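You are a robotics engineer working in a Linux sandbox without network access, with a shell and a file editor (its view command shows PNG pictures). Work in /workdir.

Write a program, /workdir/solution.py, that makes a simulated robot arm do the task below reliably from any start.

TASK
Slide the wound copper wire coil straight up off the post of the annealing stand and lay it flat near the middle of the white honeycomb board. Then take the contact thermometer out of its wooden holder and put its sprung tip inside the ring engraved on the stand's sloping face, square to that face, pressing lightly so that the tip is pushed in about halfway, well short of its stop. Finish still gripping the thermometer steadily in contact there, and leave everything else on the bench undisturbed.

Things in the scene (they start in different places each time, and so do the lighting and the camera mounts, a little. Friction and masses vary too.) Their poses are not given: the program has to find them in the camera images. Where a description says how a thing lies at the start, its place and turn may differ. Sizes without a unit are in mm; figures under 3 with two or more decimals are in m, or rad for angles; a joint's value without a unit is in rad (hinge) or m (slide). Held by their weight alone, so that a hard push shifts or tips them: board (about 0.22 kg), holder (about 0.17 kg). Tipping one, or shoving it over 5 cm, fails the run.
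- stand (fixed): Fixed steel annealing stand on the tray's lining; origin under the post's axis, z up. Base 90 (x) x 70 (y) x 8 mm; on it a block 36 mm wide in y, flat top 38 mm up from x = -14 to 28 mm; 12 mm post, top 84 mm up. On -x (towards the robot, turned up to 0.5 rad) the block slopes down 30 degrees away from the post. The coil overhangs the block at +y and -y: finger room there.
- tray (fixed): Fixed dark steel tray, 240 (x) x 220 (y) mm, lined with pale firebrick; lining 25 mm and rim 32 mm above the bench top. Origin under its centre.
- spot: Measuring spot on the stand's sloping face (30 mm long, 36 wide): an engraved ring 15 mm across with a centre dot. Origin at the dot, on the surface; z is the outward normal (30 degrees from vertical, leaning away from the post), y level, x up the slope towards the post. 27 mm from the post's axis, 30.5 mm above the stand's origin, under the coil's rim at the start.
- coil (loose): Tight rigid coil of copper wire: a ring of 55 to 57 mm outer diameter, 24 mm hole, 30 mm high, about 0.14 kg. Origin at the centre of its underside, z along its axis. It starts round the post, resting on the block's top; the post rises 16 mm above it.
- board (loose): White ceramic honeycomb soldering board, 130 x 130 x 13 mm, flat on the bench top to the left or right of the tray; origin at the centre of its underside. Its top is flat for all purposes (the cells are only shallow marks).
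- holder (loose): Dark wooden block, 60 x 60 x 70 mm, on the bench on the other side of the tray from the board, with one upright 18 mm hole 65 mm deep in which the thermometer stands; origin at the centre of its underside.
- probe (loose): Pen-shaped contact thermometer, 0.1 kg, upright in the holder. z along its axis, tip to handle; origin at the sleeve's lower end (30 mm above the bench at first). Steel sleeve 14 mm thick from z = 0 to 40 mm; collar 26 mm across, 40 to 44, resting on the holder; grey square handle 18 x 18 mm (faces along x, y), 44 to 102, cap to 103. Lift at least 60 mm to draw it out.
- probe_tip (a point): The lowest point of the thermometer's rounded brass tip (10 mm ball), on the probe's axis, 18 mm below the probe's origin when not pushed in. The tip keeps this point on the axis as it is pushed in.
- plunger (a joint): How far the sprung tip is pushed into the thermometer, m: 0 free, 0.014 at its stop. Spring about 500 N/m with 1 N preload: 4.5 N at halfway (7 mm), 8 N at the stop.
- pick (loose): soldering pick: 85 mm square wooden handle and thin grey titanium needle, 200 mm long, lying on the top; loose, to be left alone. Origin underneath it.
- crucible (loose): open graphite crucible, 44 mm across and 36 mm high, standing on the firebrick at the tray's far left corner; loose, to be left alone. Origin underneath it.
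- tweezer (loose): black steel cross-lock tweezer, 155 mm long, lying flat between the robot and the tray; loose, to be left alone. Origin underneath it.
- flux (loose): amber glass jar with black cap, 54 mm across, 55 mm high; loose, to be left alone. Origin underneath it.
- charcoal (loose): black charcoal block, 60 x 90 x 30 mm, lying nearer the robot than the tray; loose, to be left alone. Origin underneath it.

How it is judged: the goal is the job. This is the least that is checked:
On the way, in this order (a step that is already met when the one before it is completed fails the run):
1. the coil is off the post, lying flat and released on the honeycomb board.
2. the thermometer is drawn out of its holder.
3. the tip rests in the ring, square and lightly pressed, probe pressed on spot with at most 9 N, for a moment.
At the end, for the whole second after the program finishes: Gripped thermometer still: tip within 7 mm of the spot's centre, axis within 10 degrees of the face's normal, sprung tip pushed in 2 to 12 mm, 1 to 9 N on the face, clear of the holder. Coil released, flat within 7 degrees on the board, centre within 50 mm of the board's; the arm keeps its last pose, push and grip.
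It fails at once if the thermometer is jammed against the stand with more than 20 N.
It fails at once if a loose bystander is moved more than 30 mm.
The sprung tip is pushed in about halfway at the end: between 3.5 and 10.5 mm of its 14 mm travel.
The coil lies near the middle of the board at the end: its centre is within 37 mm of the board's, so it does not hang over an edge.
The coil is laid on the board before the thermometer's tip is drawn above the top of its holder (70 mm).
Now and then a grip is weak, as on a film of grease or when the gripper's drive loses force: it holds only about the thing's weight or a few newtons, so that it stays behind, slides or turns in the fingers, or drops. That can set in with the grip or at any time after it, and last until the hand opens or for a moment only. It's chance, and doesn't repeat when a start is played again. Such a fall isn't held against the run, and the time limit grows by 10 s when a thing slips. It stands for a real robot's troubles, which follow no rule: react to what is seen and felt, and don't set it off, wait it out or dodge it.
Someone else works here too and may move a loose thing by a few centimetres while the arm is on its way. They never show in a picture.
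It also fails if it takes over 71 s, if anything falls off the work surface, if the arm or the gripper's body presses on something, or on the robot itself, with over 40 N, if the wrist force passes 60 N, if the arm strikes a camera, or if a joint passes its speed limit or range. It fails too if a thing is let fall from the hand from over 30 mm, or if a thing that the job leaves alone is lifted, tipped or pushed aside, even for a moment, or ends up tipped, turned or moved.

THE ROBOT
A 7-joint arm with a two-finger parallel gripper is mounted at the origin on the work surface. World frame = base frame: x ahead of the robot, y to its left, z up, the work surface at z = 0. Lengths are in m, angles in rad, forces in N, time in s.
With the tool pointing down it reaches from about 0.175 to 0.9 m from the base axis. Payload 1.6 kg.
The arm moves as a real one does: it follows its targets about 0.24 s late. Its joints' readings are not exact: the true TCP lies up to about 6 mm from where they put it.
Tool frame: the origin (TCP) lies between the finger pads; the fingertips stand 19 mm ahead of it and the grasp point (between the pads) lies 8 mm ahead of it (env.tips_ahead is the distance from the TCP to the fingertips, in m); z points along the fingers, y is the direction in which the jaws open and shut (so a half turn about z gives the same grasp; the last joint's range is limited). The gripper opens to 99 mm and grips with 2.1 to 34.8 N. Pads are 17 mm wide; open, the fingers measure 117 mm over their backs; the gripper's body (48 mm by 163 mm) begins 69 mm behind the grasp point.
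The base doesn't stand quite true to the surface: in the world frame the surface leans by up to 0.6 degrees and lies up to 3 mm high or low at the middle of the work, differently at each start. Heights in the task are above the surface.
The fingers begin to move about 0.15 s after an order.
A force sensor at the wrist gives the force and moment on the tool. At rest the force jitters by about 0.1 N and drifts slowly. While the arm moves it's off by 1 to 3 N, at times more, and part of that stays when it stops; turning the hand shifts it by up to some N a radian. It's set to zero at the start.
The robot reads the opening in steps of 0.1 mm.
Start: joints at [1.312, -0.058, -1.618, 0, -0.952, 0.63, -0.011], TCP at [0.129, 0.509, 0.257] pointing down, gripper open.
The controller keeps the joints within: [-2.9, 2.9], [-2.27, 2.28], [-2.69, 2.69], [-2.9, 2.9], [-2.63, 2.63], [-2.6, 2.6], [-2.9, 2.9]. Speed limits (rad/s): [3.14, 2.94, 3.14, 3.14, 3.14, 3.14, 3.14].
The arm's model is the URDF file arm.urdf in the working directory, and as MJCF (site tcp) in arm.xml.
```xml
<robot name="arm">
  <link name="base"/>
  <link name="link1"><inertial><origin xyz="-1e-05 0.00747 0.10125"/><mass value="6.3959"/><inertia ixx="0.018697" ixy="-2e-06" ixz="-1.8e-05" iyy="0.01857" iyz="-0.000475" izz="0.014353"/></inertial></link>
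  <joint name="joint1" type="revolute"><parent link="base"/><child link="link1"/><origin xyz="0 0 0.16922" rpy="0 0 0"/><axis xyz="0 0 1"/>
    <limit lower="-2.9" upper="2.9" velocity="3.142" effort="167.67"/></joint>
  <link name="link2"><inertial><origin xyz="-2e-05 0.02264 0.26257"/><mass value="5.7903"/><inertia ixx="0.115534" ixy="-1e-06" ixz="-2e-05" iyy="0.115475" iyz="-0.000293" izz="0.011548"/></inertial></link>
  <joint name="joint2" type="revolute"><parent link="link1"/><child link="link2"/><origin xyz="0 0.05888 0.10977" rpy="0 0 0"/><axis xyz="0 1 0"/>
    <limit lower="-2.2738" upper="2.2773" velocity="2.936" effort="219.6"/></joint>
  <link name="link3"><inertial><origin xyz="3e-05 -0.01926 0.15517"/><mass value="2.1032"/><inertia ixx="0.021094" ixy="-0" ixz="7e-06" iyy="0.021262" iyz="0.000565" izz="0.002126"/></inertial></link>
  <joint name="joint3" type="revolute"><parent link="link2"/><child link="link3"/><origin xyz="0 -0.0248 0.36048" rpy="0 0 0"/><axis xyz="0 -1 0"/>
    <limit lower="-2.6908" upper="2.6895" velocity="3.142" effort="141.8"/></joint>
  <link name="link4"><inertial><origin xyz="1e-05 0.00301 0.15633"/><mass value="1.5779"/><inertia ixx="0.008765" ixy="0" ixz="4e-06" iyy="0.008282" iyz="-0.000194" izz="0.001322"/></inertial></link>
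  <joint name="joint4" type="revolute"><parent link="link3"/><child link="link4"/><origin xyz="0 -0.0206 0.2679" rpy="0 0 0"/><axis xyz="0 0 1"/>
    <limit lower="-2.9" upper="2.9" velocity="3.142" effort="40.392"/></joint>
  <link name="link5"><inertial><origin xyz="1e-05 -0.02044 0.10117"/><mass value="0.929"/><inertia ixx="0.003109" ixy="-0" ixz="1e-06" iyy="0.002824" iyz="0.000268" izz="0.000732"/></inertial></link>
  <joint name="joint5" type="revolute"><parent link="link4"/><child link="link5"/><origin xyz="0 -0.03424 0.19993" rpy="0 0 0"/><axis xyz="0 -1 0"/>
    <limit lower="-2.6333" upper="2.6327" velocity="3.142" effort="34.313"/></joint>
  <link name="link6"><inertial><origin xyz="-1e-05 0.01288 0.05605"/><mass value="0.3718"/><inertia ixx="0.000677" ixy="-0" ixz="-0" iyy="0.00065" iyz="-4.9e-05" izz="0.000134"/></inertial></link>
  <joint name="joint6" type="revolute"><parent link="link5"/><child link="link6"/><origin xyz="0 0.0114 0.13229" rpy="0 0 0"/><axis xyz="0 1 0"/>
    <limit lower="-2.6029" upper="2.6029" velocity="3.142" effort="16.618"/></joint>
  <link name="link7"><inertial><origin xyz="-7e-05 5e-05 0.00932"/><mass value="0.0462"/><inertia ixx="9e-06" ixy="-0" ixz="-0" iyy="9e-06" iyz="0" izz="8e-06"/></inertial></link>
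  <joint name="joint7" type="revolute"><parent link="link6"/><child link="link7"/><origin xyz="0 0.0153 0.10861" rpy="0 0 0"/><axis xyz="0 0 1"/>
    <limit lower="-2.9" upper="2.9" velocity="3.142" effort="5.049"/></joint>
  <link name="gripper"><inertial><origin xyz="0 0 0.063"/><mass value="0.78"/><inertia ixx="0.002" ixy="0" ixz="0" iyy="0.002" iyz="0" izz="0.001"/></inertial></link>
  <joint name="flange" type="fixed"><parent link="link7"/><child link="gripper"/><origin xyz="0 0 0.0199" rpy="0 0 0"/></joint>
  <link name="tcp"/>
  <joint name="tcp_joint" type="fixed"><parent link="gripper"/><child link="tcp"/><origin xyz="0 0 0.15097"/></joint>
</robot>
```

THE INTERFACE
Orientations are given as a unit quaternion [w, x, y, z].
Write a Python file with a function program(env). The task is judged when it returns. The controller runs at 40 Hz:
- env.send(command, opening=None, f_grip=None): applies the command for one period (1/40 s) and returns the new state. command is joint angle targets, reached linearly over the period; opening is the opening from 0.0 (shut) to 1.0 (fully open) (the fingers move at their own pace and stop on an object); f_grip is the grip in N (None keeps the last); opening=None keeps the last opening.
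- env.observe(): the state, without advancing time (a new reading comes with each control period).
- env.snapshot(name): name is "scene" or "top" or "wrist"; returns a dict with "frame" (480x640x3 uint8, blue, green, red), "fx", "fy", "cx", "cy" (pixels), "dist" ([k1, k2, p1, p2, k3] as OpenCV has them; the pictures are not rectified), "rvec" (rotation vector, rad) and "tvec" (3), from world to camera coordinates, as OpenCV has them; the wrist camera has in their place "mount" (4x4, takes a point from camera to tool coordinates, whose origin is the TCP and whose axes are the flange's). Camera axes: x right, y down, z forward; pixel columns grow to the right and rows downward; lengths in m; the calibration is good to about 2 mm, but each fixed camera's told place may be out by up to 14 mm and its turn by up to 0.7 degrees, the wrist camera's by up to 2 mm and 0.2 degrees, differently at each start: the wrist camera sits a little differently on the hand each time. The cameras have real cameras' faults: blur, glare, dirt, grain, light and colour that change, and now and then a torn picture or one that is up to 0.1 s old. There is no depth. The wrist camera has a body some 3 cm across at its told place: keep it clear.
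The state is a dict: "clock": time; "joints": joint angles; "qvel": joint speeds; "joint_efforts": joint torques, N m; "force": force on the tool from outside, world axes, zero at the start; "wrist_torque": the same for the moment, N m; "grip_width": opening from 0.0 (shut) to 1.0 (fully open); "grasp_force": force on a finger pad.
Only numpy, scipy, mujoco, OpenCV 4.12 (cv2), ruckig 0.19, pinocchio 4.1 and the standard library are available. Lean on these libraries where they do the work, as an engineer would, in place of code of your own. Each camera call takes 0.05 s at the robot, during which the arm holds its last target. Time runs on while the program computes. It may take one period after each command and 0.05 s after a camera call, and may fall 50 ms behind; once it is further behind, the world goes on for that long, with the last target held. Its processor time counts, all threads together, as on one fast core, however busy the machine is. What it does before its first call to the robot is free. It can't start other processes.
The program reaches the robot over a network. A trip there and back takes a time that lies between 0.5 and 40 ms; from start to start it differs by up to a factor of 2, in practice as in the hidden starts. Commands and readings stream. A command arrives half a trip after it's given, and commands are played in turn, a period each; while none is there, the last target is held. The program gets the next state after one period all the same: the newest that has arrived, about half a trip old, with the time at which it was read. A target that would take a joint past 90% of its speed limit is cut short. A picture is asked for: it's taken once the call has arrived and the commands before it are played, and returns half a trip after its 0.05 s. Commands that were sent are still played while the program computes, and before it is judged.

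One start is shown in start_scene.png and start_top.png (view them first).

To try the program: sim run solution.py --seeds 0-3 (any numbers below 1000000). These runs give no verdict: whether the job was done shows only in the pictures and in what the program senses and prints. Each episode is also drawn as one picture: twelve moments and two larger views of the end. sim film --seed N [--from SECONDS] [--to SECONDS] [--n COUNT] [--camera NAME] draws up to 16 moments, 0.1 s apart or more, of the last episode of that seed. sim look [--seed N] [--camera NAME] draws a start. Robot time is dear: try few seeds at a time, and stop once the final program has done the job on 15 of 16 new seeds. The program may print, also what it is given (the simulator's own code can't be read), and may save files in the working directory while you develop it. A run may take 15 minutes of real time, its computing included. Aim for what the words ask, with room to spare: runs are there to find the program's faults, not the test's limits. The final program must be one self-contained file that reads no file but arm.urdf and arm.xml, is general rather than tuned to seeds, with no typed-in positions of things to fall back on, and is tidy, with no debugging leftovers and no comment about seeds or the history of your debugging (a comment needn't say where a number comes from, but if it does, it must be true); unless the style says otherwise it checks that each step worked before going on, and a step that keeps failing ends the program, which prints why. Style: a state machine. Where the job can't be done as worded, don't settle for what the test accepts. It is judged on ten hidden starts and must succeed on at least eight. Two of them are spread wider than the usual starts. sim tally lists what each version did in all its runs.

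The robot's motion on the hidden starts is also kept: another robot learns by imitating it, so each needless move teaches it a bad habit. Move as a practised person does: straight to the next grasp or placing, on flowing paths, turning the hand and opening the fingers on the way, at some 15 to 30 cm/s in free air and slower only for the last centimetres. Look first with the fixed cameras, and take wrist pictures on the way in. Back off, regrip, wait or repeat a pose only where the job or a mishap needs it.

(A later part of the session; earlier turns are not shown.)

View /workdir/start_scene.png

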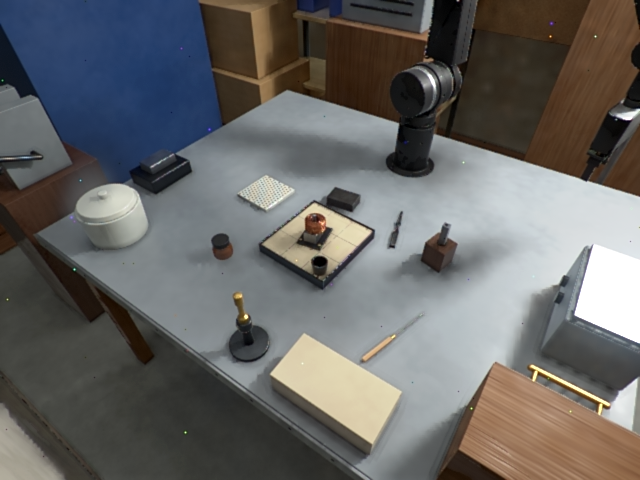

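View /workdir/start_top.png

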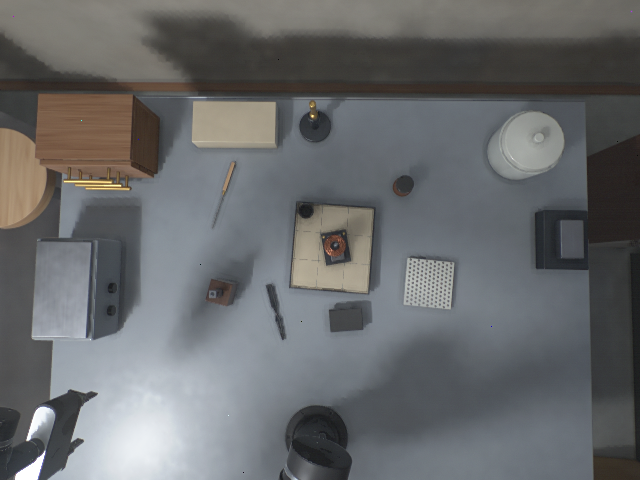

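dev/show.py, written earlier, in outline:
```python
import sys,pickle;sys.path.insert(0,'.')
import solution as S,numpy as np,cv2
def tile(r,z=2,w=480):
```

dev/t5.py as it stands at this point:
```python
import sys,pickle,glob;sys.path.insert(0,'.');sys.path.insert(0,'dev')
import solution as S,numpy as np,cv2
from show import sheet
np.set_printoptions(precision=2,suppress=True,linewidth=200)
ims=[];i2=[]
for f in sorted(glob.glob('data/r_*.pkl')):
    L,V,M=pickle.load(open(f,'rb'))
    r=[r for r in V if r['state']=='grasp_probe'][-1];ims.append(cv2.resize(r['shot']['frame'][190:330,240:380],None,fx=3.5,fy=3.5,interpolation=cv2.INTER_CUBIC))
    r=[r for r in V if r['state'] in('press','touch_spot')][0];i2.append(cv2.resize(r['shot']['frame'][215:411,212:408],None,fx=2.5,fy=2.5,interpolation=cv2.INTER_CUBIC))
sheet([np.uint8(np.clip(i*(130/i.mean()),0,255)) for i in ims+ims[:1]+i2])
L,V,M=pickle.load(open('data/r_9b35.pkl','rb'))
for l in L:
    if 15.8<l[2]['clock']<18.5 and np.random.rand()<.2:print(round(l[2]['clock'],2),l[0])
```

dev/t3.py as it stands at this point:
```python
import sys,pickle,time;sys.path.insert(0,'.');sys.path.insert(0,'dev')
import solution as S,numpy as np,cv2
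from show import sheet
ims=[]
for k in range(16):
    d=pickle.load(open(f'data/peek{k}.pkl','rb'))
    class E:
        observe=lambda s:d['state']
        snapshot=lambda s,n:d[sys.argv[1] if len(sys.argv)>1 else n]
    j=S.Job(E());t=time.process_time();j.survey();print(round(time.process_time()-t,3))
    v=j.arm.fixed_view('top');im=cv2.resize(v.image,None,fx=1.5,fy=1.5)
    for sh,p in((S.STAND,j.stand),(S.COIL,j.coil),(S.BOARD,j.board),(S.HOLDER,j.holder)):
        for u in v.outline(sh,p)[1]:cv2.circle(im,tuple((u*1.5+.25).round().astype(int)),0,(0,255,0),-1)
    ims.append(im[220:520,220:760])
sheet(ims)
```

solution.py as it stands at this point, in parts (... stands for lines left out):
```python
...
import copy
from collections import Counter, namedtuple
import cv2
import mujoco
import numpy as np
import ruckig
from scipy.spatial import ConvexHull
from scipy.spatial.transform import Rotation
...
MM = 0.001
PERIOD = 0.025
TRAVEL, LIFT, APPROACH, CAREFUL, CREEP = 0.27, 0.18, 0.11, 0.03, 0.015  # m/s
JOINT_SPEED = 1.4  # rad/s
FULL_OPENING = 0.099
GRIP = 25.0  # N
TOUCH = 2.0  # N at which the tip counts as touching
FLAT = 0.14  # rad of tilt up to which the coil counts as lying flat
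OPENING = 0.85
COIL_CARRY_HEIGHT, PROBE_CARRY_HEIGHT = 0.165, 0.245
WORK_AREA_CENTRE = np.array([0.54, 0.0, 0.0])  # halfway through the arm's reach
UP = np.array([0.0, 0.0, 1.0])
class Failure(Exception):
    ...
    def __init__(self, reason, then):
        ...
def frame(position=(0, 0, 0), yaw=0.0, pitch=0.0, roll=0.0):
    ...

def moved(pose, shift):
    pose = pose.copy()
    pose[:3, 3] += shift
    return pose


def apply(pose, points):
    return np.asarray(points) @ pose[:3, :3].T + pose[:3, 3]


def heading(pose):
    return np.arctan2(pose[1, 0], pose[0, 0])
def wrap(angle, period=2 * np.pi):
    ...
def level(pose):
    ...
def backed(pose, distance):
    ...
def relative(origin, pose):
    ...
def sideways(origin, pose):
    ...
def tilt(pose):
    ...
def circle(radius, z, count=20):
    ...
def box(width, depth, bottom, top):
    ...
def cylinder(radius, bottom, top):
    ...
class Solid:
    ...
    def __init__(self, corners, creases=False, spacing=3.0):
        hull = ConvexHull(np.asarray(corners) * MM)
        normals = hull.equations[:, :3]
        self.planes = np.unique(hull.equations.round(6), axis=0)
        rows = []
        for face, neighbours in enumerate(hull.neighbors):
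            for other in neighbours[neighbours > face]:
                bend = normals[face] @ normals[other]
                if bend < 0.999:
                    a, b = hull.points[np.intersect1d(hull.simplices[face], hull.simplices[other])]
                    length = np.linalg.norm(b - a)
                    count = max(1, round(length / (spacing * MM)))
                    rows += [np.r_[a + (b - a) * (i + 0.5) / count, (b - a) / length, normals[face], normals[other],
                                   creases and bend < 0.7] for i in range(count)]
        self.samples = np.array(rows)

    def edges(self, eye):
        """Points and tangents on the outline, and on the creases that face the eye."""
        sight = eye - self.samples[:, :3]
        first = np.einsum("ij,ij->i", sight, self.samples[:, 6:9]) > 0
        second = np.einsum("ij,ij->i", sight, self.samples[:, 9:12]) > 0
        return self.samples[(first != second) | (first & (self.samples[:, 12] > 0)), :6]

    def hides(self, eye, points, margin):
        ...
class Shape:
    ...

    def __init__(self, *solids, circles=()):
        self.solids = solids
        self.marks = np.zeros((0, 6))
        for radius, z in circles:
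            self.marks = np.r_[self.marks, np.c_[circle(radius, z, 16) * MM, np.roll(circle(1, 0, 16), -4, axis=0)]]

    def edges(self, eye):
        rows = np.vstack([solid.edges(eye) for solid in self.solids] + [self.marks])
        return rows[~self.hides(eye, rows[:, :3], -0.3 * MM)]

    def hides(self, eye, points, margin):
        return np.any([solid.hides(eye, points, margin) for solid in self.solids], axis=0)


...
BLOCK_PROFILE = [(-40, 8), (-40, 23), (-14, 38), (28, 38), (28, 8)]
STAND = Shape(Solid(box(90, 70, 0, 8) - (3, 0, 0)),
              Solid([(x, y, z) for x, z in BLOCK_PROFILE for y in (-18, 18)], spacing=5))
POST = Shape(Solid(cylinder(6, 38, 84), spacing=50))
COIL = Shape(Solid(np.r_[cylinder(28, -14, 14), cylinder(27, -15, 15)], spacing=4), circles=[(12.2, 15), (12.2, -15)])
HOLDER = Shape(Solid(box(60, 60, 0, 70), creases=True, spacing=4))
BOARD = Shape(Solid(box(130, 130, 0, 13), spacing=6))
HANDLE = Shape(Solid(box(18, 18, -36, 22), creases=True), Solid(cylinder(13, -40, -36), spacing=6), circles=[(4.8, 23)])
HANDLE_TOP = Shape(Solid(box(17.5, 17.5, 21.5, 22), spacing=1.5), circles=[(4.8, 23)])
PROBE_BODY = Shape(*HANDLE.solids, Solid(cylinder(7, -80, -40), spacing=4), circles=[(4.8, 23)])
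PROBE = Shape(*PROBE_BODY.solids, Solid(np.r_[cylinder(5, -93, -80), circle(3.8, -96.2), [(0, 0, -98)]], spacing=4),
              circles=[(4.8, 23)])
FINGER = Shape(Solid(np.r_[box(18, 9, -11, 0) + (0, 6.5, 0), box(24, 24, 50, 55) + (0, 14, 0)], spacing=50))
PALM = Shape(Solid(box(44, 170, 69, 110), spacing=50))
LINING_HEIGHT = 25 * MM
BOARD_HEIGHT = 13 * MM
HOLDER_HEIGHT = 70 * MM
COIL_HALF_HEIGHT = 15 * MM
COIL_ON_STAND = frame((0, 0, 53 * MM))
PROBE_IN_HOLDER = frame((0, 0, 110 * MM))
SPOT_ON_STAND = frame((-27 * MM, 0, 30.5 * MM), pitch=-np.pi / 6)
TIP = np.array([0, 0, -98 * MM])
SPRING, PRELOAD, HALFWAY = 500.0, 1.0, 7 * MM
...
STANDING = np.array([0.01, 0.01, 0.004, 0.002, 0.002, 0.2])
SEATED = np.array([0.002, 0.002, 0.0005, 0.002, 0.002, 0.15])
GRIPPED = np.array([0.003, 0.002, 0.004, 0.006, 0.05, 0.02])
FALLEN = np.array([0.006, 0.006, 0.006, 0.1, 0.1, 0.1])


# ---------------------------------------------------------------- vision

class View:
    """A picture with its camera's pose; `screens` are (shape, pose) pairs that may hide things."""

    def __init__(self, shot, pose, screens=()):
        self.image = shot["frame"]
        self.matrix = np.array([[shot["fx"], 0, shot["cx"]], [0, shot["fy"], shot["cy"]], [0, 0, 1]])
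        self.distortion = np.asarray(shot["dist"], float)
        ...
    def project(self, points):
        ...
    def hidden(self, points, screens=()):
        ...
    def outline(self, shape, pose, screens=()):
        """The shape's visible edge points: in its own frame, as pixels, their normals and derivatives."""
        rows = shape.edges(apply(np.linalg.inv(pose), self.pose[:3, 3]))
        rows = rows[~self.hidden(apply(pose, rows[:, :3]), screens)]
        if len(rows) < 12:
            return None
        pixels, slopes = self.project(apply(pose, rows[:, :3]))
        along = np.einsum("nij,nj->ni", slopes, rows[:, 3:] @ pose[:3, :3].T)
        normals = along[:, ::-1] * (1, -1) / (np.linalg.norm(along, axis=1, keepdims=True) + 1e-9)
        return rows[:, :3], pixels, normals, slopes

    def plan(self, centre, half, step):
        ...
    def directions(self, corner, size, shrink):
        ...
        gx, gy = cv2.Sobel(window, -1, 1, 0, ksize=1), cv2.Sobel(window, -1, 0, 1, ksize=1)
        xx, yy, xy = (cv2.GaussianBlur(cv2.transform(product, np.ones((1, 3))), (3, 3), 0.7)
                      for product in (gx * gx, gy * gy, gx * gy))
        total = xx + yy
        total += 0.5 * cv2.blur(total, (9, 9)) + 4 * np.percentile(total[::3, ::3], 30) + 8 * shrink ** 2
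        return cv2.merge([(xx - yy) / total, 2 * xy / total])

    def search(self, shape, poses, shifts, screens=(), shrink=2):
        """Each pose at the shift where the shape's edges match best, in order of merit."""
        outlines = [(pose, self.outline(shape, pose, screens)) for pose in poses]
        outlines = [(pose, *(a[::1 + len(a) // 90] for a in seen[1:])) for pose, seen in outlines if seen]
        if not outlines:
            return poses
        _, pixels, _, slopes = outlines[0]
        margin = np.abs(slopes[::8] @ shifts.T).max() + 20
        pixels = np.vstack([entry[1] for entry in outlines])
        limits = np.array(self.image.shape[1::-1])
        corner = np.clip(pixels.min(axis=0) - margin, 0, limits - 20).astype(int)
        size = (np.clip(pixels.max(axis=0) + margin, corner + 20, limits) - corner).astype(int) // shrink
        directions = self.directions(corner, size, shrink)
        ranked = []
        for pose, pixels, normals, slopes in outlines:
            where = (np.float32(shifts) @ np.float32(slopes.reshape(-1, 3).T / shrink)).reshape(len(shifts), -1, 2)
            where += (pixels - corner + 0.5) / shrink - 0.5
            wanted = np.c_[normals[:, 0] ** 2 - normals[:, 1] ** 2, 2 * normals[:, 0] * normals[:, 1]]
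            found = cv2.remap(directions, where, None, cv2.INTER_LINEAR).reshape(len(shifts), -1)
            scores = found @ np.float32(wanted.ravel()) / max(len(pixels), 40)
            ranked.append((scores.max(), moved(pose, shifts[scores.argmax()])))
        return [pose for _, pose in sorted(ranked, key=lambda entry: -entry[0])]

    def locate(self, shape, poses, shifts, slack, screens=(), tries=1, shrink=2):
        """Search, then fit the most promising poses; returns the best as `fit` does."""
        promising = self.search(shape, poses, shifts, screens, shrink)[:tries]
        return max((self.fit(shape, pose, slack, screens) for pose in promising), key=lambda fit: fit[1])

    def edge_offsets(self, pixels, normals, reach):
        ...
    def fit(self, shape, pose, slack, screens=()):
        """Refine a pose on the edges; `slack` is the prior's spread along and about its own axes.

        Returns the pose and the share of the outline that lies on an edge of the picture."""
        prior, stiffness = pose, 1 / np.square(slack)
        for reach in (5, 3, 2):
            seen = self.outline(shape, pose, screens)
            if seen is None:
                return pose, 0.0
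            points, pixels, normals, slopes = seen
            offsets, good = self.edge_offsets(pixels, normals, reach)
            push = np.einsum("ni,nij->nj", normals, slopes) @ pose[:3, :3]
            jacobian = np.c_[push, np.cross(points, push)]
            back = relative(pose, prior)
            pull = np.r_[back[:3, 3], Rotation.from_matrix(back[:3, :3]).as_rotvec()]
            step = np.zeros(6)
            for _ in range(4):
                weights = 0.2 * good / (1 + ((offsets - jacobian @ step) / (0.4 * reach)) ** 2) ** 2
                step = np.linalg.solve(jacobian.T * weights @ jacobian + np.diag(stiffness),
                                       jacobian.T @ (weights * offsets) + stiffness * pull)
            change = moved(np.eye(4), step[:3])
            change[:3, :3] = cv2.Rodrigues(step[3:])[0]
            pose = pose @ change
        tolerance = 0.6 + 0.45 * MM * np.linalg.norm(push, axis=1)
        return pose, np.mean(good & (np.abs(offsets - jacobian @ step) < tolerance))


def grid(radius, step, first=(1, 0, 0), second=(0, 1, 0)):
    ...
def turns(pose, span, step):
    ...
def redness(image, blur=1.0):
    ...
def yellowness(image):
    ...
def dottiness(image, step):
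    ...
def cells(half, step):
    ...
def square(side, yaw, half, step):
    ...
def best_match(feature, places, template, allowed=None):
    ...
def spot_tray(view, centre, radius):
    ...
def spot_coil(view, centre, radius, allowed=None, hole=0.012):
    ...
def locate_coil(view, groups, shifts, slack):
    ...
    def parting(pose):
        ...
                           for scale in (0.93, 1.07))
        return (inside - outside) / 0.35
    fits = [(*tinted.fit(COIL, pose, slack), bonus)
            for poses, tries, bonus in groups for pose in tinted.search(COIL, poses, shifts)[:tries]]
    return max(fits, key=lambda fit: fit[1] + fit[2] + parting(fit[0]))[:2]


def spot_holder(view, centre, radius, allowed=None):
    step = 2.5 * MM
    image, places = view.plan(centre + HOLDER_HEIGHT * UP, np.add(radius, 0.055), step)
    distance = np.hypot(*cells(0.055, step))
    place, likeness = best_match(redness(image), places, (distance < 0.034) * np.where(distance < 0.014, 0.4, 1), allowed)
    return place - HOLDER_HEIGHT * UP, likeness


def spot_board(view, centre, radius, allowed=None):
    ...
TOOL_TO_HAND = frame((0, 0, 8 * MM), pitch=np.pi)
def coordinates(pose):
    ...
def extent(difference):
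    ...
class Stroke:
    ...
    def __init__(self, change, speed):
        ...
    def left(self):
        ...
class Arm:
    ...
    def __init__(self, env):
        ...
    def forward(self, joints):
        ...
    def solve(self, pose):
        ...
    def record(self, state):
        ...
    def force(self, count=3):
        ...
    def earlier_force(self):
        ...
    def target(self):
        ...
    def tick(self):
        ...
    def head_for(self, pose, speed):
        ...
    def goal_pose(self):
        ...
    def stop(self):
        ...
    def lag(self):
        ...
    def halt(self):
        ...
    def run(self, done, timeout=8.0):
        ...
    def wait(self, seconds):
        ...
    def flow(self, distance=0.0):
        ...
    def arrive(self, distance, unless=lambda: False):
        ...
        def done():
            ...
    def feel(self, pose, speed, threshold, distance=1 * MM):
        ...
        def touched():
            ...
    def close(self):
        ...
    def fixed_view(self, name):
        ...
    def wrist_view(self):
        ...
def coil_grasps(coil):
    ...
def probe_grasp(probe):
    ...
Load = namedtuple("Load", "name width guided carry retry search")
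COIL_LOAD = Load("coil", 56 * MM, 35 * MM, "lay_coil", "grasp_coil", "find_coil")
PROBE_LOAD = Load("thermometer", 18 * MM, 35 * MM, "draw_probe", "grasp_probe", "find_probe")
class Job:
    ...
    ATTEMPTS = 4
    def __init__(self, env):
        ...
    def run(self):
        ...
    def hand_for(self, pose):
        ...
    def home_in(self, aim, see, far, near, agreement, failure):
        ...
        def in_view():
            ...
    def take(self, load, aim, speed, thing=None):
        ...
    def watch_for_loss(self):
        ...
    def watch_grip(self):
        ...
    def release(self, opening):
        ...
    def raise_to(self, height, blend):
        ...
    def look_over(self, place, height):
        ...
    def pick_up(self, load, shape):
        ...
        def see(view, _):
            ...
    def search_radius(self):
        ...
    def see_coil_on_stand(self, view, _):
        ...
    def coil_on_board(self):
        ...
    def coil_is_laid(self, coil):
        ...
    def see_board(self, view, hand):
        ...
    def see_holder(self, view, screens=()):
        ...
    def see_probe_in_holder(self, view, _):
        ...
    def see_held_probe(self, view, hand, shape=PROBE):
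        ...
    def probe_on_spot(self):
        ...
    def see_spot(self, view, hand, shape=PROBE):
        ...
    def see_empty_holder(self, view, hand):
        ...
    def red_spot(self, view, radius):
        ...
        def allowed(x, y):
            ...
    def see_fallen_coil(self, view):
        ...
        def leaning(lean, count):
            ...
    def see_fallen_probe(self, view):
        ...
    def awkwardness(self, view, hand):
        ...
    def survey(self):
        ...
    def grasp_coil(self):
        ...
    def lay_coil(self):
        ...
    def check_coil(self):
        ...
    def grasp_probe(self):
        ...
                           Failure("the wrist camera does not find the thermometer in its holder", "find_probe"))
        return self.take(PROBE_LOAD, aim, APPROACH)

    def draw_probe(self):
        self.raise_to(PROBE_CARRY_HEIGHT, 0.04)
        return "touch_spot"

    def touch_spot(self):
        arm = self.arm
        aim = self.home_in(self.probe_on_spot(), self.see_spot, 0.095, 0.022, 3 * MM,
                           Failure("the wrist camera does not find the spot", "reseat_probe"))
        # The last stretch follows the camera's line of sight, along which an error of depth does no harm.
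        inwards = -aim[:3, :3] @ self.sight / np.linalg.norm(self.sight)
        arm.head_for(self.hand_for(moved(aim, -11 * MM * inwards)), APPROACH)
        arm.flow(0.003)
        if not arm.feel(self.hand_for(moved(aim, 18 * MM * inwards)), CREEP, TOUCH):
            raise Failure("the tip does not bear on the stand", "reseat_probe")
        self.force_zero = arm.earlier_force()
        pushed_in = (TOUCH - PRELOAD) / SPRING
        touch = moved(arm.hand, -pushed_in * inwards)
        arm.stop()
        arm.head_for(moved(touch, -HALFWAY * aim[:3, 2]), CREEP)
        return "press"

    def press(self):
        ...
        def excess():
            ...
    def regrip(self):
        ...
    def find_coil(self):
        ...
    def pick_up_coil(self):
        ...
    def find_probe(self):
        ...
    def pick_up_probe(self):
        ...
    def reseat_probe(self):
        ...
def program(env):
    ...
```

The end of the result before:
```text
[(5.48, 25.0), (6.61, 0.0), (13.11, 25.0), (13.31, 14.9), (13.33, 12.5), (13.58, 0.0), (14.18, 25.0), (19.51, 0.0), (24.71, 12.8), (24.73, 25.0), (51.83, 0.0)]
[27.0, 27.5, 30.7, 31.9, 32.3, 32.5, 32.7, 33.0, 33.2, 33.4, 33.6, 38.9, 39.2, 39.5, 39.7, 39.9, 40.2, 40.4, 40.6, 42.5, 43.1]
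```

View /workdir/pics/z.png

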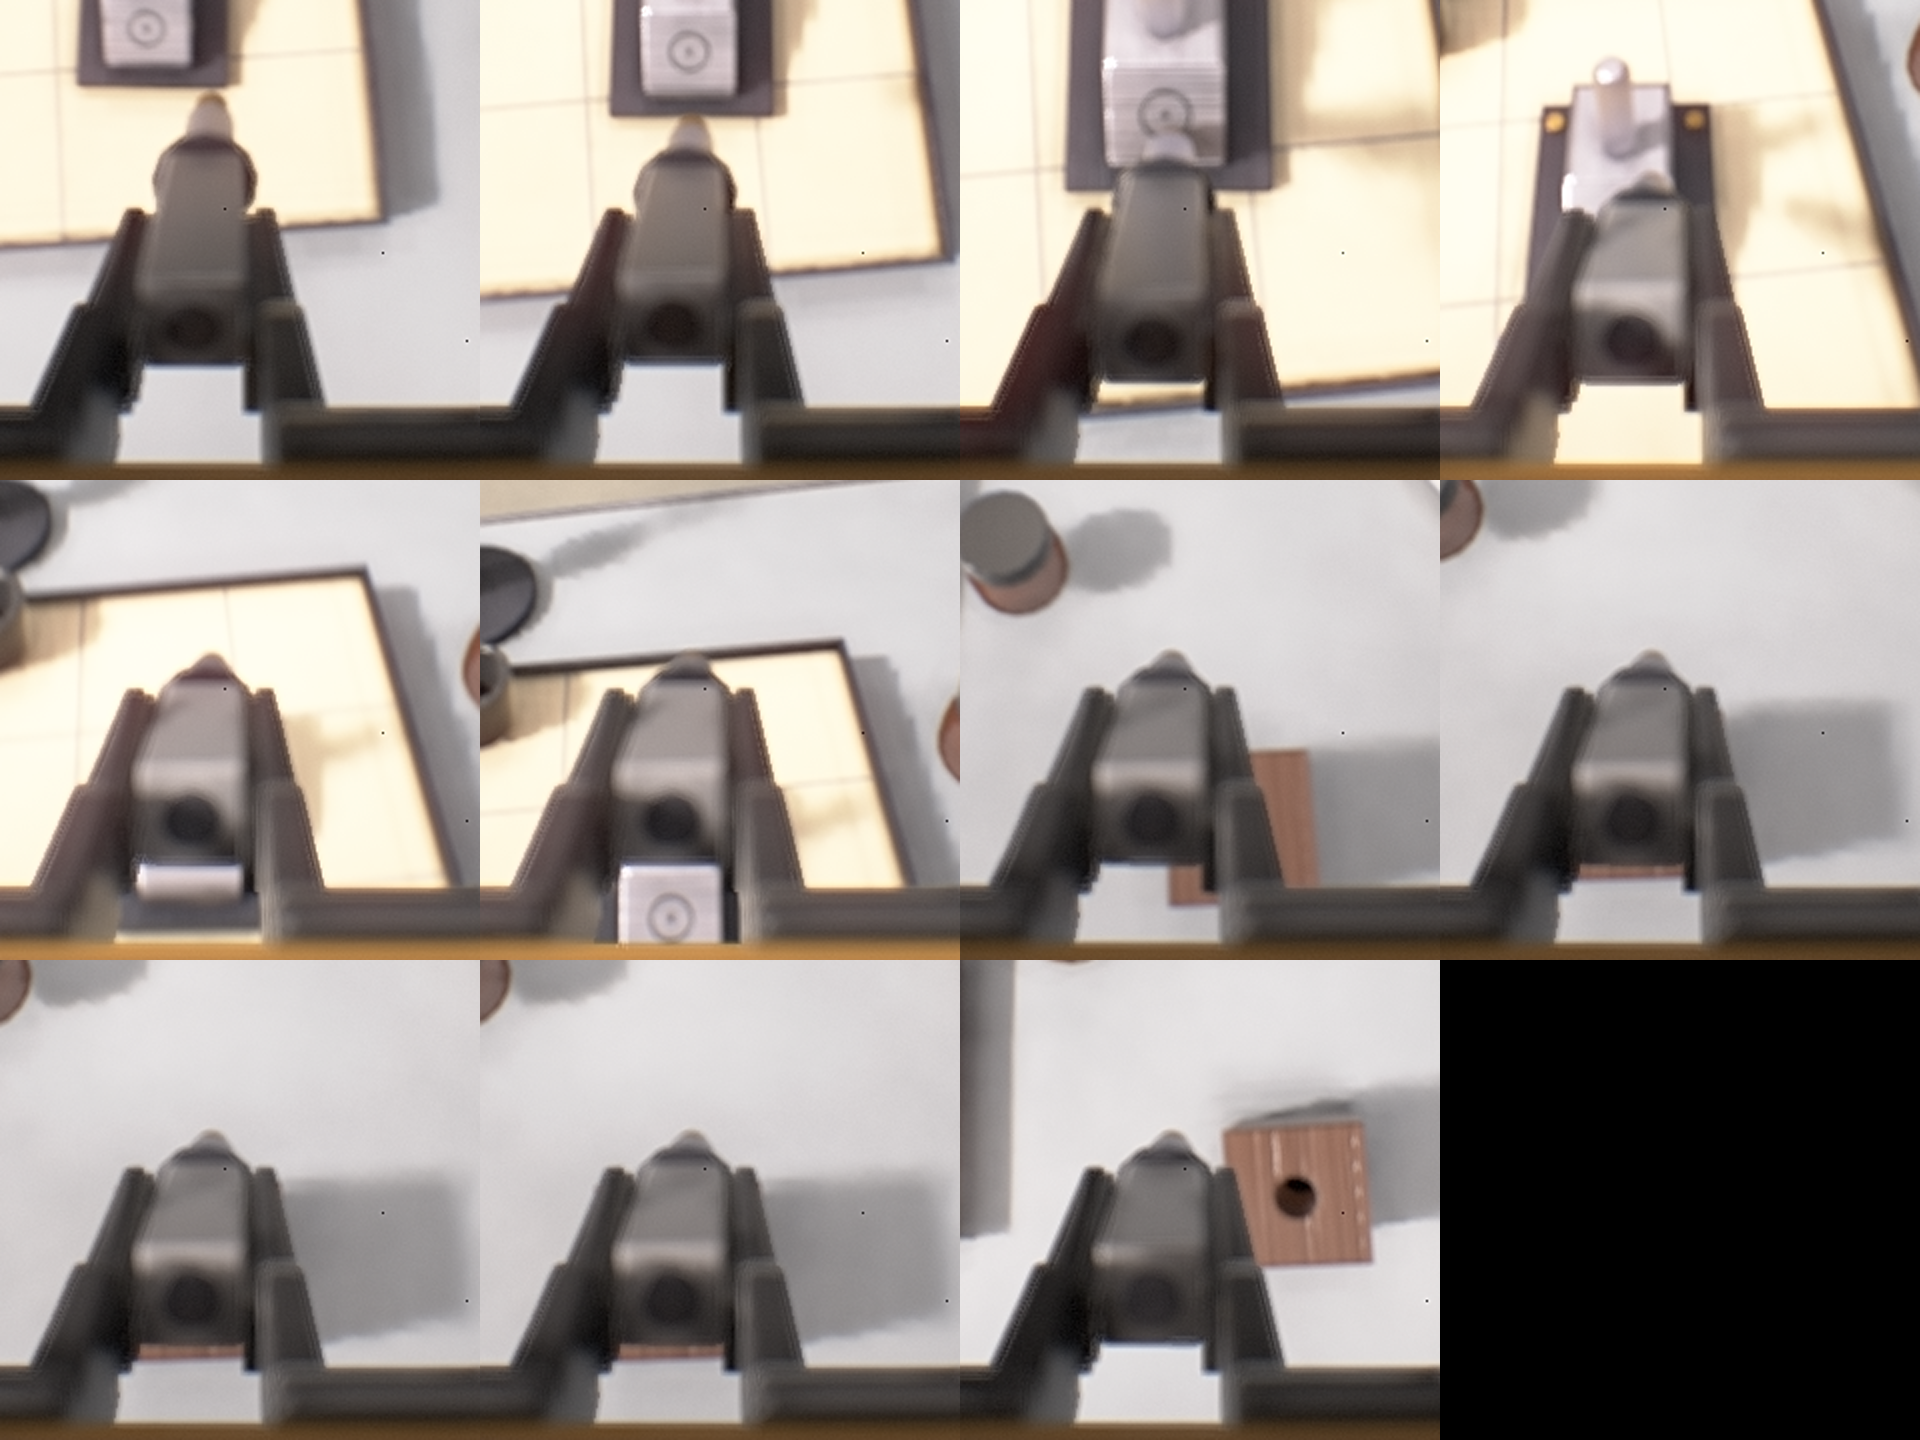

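```bash
cd /workdir; python - <<'E'
s=open('solution.py').read()
def rep(a,b):
    global s
    assert s.count(a)==1,(s.count(a),a)
    s=s.replace(a,b)
def between(a,b,new):
    global s
    i=s.index(a);j=s.index(b,i);s=s[:i]+new+s[j:]
rep("(b - a) / length, normals[face]","(b - a) / count, normals[face]")
rep('''"""Points and tangents on the outline, and on the creases that face the eye."""''','''"""Middles and vectors of the short pieces that make up the outline and the creases facing the eye."""''')
between("            self.marks = np.r_[self.marks","\n    def edges(self, eye):\n        rows = np.vstack",'''            points = circle(radius, z, 16) * MM
            self.marks = np.r_[self.marks, np.c_[points, (np.roll(points, 1, axis=0) - np.roll(points, -1, axis=0)) / 2]]
''')
rep("class View:",'''# Pieces of a shape's edges as a camera sees them: the pixels, their normals and lengths in the picture, and the
# pixels' derivatives by a twist (shift and turn) of the shape in its own frame.
Outline = namedtuple("Outline", "pixels normals lengths slopes")


class View:''')
between('''        """The shape's visible edge points''',"    def plan(",'''        """The shape's visible edges, or None if there are hardly any."""
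        rows = shape.edges(apply(np.linalg.inv(pose), self.pose[:3, 3]))
        rows = rows[~self.hidden(apply(pose, rows[:, :3]), screens)]
        if len(rows) < 12:
            return None
        pixels, slopes = self.project(apply(pose, rows[:, :3]))
        slopes = slopes @ pose[:3, :3]
        along = np.einsum("nij,nj->ni", slopes, rows[:, 3:])
        lengths = np.linalg.norm(along, axis=1) + 1e-9
        return Outline(pixels, along[:, ::-1] * (1, -1) / lengths[:, None], lengths,
                       np.concatenate([slopes, np.cross(rows[:, None, :3], slopes)], axis=2))

''')
between("    def search(","    def locate(",'''    def scan(self, shape, poses, twists, screens=(), shrink=2):
        """For each visible pose: the length of edge that agrees with the picture at the best twist, the whole
        length, and the twisted pose. Twists with three columns are shifts along the world's axes."""
        outlines = [(pose, seen) for pose in poses if (seen := self.outline(shape, pose, screens))]
        if not outlines:
            return [(0.0, 1.0, poses[0])]

        def own(pose):
            return twists if twists.shape[1] == 6 else np.c_[twists @ pose[:3, :3], np.zeros_like(twists)]
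        margin = np.abs(outlines[0][1].slopes[::8] @ own(outlines[0][0]).T).max() + 20
        pixels = np.vstack([seen.pixels for _, seen in outlines])
        limits = np.array(self.image.shape[1::-1])
        corner = np.clip(pixels.min(axis=0) - margin, 0, limits - 20).astype(int)
        size = (np.clip(pixels.max(axis=0) + margin, corner + 20, limits) - corner).astype(int) // shrink
        directions = self.directions(corner, size, shrink)
        results = []
        for pose, seen in outlines:
            stride = 1 + len(seen.pixels) // 110
            pixels, normals, lengths, slopes = (column[::stride] for column in seen)
            where = (np.float32(own(pose)) @ np.float32(slopes.reshape(-1, 6).T / shrink)).reshape(len(twists), -1, 2)
            where += np.float32((pixels - corner + 0.5) / shrink - 0.5)
            wanted = np.c_[normals[:, 0] ** 2 - normals[:, 1] ** 2, 2 * normals[:, 0] * normals[:, 1]] * lengths[:, None]
            scores = cv2.remap(directions, where, None, cv2.INTER_LINEAR).reshape(len(twists), -1) @ np.float32(wanted.ravel())
            results.append((stride * scores.max(), stride * lengths.sum(), twisted(pose, own(pose)[scores.argmax()])))
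        return results

    def search(self, shape, poses, shifts, screens=(), shrink=2):
        """Each pose at the shift where the shape's edges match best, in order of merit."""
        results = self.scan(shape, poses, shifts, screens, shrink)
        longest = max(length for _, length, _ in results)
        return [pose for *_, pose in sorted(results, key=lambda result: -result[0] / max(result[1], 0.7 * longest))]

''')
between("            points, pixels, normals, slopes = seen","            back = relative",'''            offsets, good = self.edge_offsets(seen.pixels, seen.normals, reach)
            jacobian = np.einsum("ni,nij->nj", seen.normals, seen.slopes)
''')
rep("weights = 0.2 * good /","weights = 0.05 * seen.lengths * good /")
between("            change = moved(np.eye(4), step[:3])","\n\ndef grid(",'''            pose = twisted(pose, step)
        tolerance = 0.6 + 0.45 * MM * np.linalg.norm(jacobian[:, :3], axis=1)
        return pose, np.average(good & (np.abs(offsets - jacobian @ step) < tolerance), weights=seen.lengths)
''')
rep("def apply(",'''def twisted(pose, twist):
    """The pose shifted along and turned about its own axes."""
    change = moved(np.eye(4), twist[:3])
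    change[:3, :3] = cv2.Rodrigues(np.asarray(twist[3:], float))[0]
    return pose @ change


def apply(''')
rep("def spot_holder(",'''def locate_held_probe(view, shape, gripped, last):
    """The probe's pose and match, given where it was when gripped and when last seen: it can slide and turn
    between the pads, but most likely has not."""
    def twists(across, along, turn):
        steps = np.meshgrid(across, [0], along, [0], turn, [0])
        return np.stack(steps, axis=-1).reshape(-1, 6)
    poses = [gripped @ frame(pitch=pitch) for pitch in np.arange(-0.12, 0.62, 0.12)]
    rough = view.scan(shape, poses, twists(np.arange(-4, 5, 2) * MM, np.arange(-26, 27, 2) * MM, np.arange(-3, 4) * 0.018))
    starts = [last] + [pose for *_, pose in sorted(rough, key=lambda result: 0.1 * result[1] - result[0])[:2]]
    starts = view.scan(shape, starts, twists(np.arange(-2, 3) * 0.6 * MM, np.arange(-2, 3) * MM, np.arange(-2, 3) * 0.008), shrink=1)
    merits = [score - 0.1 * length for score, length, _ in starts]
    merits[0] *= 1.1
    return view.fit(shape, starts[np.argmax(merits)][2], GRIPPED)


def spot_holder(''')
open('solution.py','w').write(s)
E
sed -i 's/o\[1\]/o[0]/g' dev/show.py; sed -i 's/outline(sh,p)\[1\]/outline(sh,p)[0]/' dev/t3.py
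cat > dev/t9.py <<'E'
import sys,pickle,glob,time,copy;sys.path.insert(0,'.');sys.path.insert(0,'dev')
import solution as S,numpy as np,cv2
from solution import *
from show import tile,sheet
np.set_printoptions(precision=1,suppress=True,linewidth=200)
def view(r):return View(r['shot'],r['pose'],[(getattr(S,a),b) for a,b in r['screens']])
ims=[]
for f in sorted(glob.glob('data/r_*.pkl')):
    if len(sys.argv)>1 and f[7:11] not in sys.argv:continue
    L,V,M=pickle.load(open(f,'rb'));o=[]
    for r in V:
        if r['fits'] and r['fits'][0][0].startswith('PROBE') and r['state'] in('touch_spot','press','reseat_probe'):
            hand=r['screens'][0][1];r['screens']=r['screens'][:3];v=view(r);t=time.process_time();n=r['fits'][0][0]
            p,m=locate_held_probe(v,getattr(S,n),hand,hand@frame((0,0,.012),pitch=.1));t=time.process_time()-t
            h=relative(hand,p);c=coordinates(h);o.append(f'{c[:3]*1e3} {np.degrees(c[4]):.1f} tipx {apply(h,TIP)[0]*1e3:.1f} m{m:.2f}')
            if abs(c[4])>.05 or abs(c[2])>.006:ims.append(tile(dict(r,fits=[(n,p,p,m,[])])))
    print(f[7:11],*o,f'{t:.3f}',sep=' | ' if len(o)<5 else '\n   ')
if ims:sheet(ims[:16])
E
python dev/t9.py
```

View /workdir/pics/z.png

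```text
0afa | [-3.  -0.8 -5.2] -0.6 tipx -2.0 m0.65 | [-4.  -0.6 -6.8] -1.0 tipx -2.4 m0.64 | [-4.6  0.1 -8. ] -1.1 tipx -2.7 m0.56 | 0.126
0de8 | [-5.1  0.3 -6.5] -3.0 tipx 0.1 m0.48 | [-1.9 -0.9 -2.1] -1.3 tipx 0.3 m0.57 | [-1.9 -0.5 -1.8] -0.3 tipx -1.4 m0.60 | 0.113
13f9 | [-2.6 -0.1 -2.5] -0.0 tipx -2.6 m0.53 | [-2.3 -0.1 -1.9] 0.4 tipx -2.9 m0.60 | [-4.2 -0.  -4.9] -0.3 tipx -3.7 m0.59 | 0.113
185b | [-1.3 -0.4 -4.7] 0.2 tipx -1.6 m0.63 | [-3.  -0.4 -5.9] -1.5 tipx -0.4 m0.60 | [-3.7 -0.3 -8. ] -0.1 tipx -3.6 m0.62 | 0.123
1c4d | [-3.8 -0.2 -5.1] -1.6 tipx -1.1 m0.56 | [-4.  -0.2 -5.4] -1.7 tipx -1.0 m0.51 | [-2.1 -0.2  1.6] -2.2 tipx 1.7 m0.56 | 0.144
2753 | [-4.3 -0.5 -6.3] -1.2 tipx -2.3 m0.65 | [-5.7 -0.4 -8.3] -2.2 tipx -2.0 m0.65 | [-5.4 -0.3 -7.8] -1.5 tipx -2.9 m0.69 | 0.127
2daa | [-4.5 -0.  -6.3] -1.9 tipx -1.2 m0.57 | [-5.2  0.1 -7.6] -2.1 tipx -1.5 m0.62 | [-0.1 -0.   3.5] 0.9 tipx -1.7 m0.64 | 0.128
2e74 | 0.128
4453 | [-0.5  1.1 -2. ] 0.6 tipx -1.6 m0.67 | [ 2.3  1.1 11. ] -2.5 tipx 6.5 m0.59 | [ 3.1  0.8 15.4] -4.2 tipx 10.3 m0.48 | 0.114
9b35 | [-3.2  0.6 -3.9] -2.0 tipx 0.2 m0.68 | [-1.   0.5  0.3] -1.5 tipx 1.5 m0.62 | [-3.6  0.9 -3.6] -1.3 tipx -1.4 m0.59 | 0.098
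b8da
   [-1.8 -0.6 -2.5] -0.3 tipx -1.3 m0.69
   [-3.9 -0.5 -4.3] 3.4 tipx -9.8 m0.66
   [-3.7 -0.5  1.3] 4.4 tipx -11.3 m0.69
   [-3.6 -0.3  5.3] 13.0 tipx -25.7 m0.66
   [-2.2 -0.4  7.4] 13.1 tipx -24.4 m0.74
   [-2.6 -0.4  7.2] 13.8 tipx -26.0 m0.69
   [-2.1 -0.4  7.8] 13.7 tipx -25.3 m0.69
   [-3.4 -0.4  5.6] 12.5 tipx -24.5 m0.70
   [-2.8 -0.4  6.3] 12.8 tipx -24.6 m0.72
   [-3.1 -0.4  5.9] 12.8 tipx -24.8 m0.66
   [-3.  -0.4  5.9] 12.8 tipx -24.8 m0.68
   [-2.7 -0.4  6.5] 12.6 tipx -24.1 m0.79
   [-3.  -0.5  6.1] 12.6 tipx -24.3 m0.84
   [-2.9 -0.4  6.2] 12.6 tipx -24.2 m0.79
   [-3.  -0.4  6. ] 12.5 tipx -24.2 m0.75
   [-3.1 -0.4  5.9] 12.5 tipx -24.4 m0.81
   [-3.1 -0.4  5.9] 12.6 tipx -24.4 m0.77
   [-3.  -0.4  6. ] 12.6 tipx -24.3 m0.76
   [-3.1 -0.4  5.8] 12.6 tipx -24.6 m0.76
   [-3.5 -0.5  5.3] 12.3 tipx -24.5 m0.72
   [-3.8 -0.6  4.9] 12.3 tipx -24.6 m0.72
   [-3.7 -0.6  5. ] 12.4 tipx -24.7 m0.74
   [-3.8 -0.4  5. ] 12.4 tipx -24.8 m0.72
   0.129
bac0 | [-3.9  0.6 -6.7] -1.7 tipx -1.1 m0.61 | [-2.8  0.5 -4.9] -0.9 tipx -1.3 m0.63 | [-4.2  0.8 -7. ] -1.3 tipx -2.0 m0.59 | 0.124
d2d5 | [-5.1 -0.3 -5.6] -2.1 tipx -1.6 m0.52 | [-5.2 -0.1 -5.8] -2.0 tipx -1.7 m0.60 | [-5.7 -0.4 -6.9] -2.5 tipx -1.4 m0.49 | 0.140
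d97c | [-3.4 -0.8 -5.3] -1.7 tipx -0.6 m0.57 | [-2.8 -0.5 -4.4] -1.4 tipx -0.4 m0.52 | [-3.9 -0.5 -4. ] -2.9 tipx 1.1 m0.46 | 0.067
dbaa | [2.3 1.1 5.1] 1.3 tipx 0.2 m0.57 | [2.7 0.9 6.1] 1.7 tipx -0.2 m0.59 | [3.3 0.4 7.2] 2.0 tipx -0.1 m0.53 | 0.145
e037 | [-2.9 -0.8 -3.9] 0.3 tipx -3.5 m0.73 | [-2.  -1.  -2.2] 1.1 tipx -3.8 m0.67 | [-5.  -0.7 -6.6] -0.5 tipx -4.2 m0.65 | 0.127
ece9 | [-4.4 -0.1 -7.6] -1.5 tipx -1.7 m0.58 | [-5.  -0.1 -8.5] -1.9 tipx -1.7 m0.55 | [-4.9 -0.  -8.3] -1.1 tipx -3.0 m0.62 | 0.112
f4cb | [0.1 0.3 1. ] 1.4 tipx -2.3 m0.62 | [1.6 0.2 7.3] 0.1 tipx 1.4 m0.51 | [-4.7  0.5 -6.3] -1.1 tipx -2.9 m0.58 | 0.125
f66b | [-4.3 -0.2 -7.3] -0.9 tipx -2.7 m0.53 | [-5.7 -0.  -9.4] -2.2 tipx -1.9 m0.56 | [-4.  -0.1 -6.8] 0.2 tipx -4.4 m0.59 | 0.125
```

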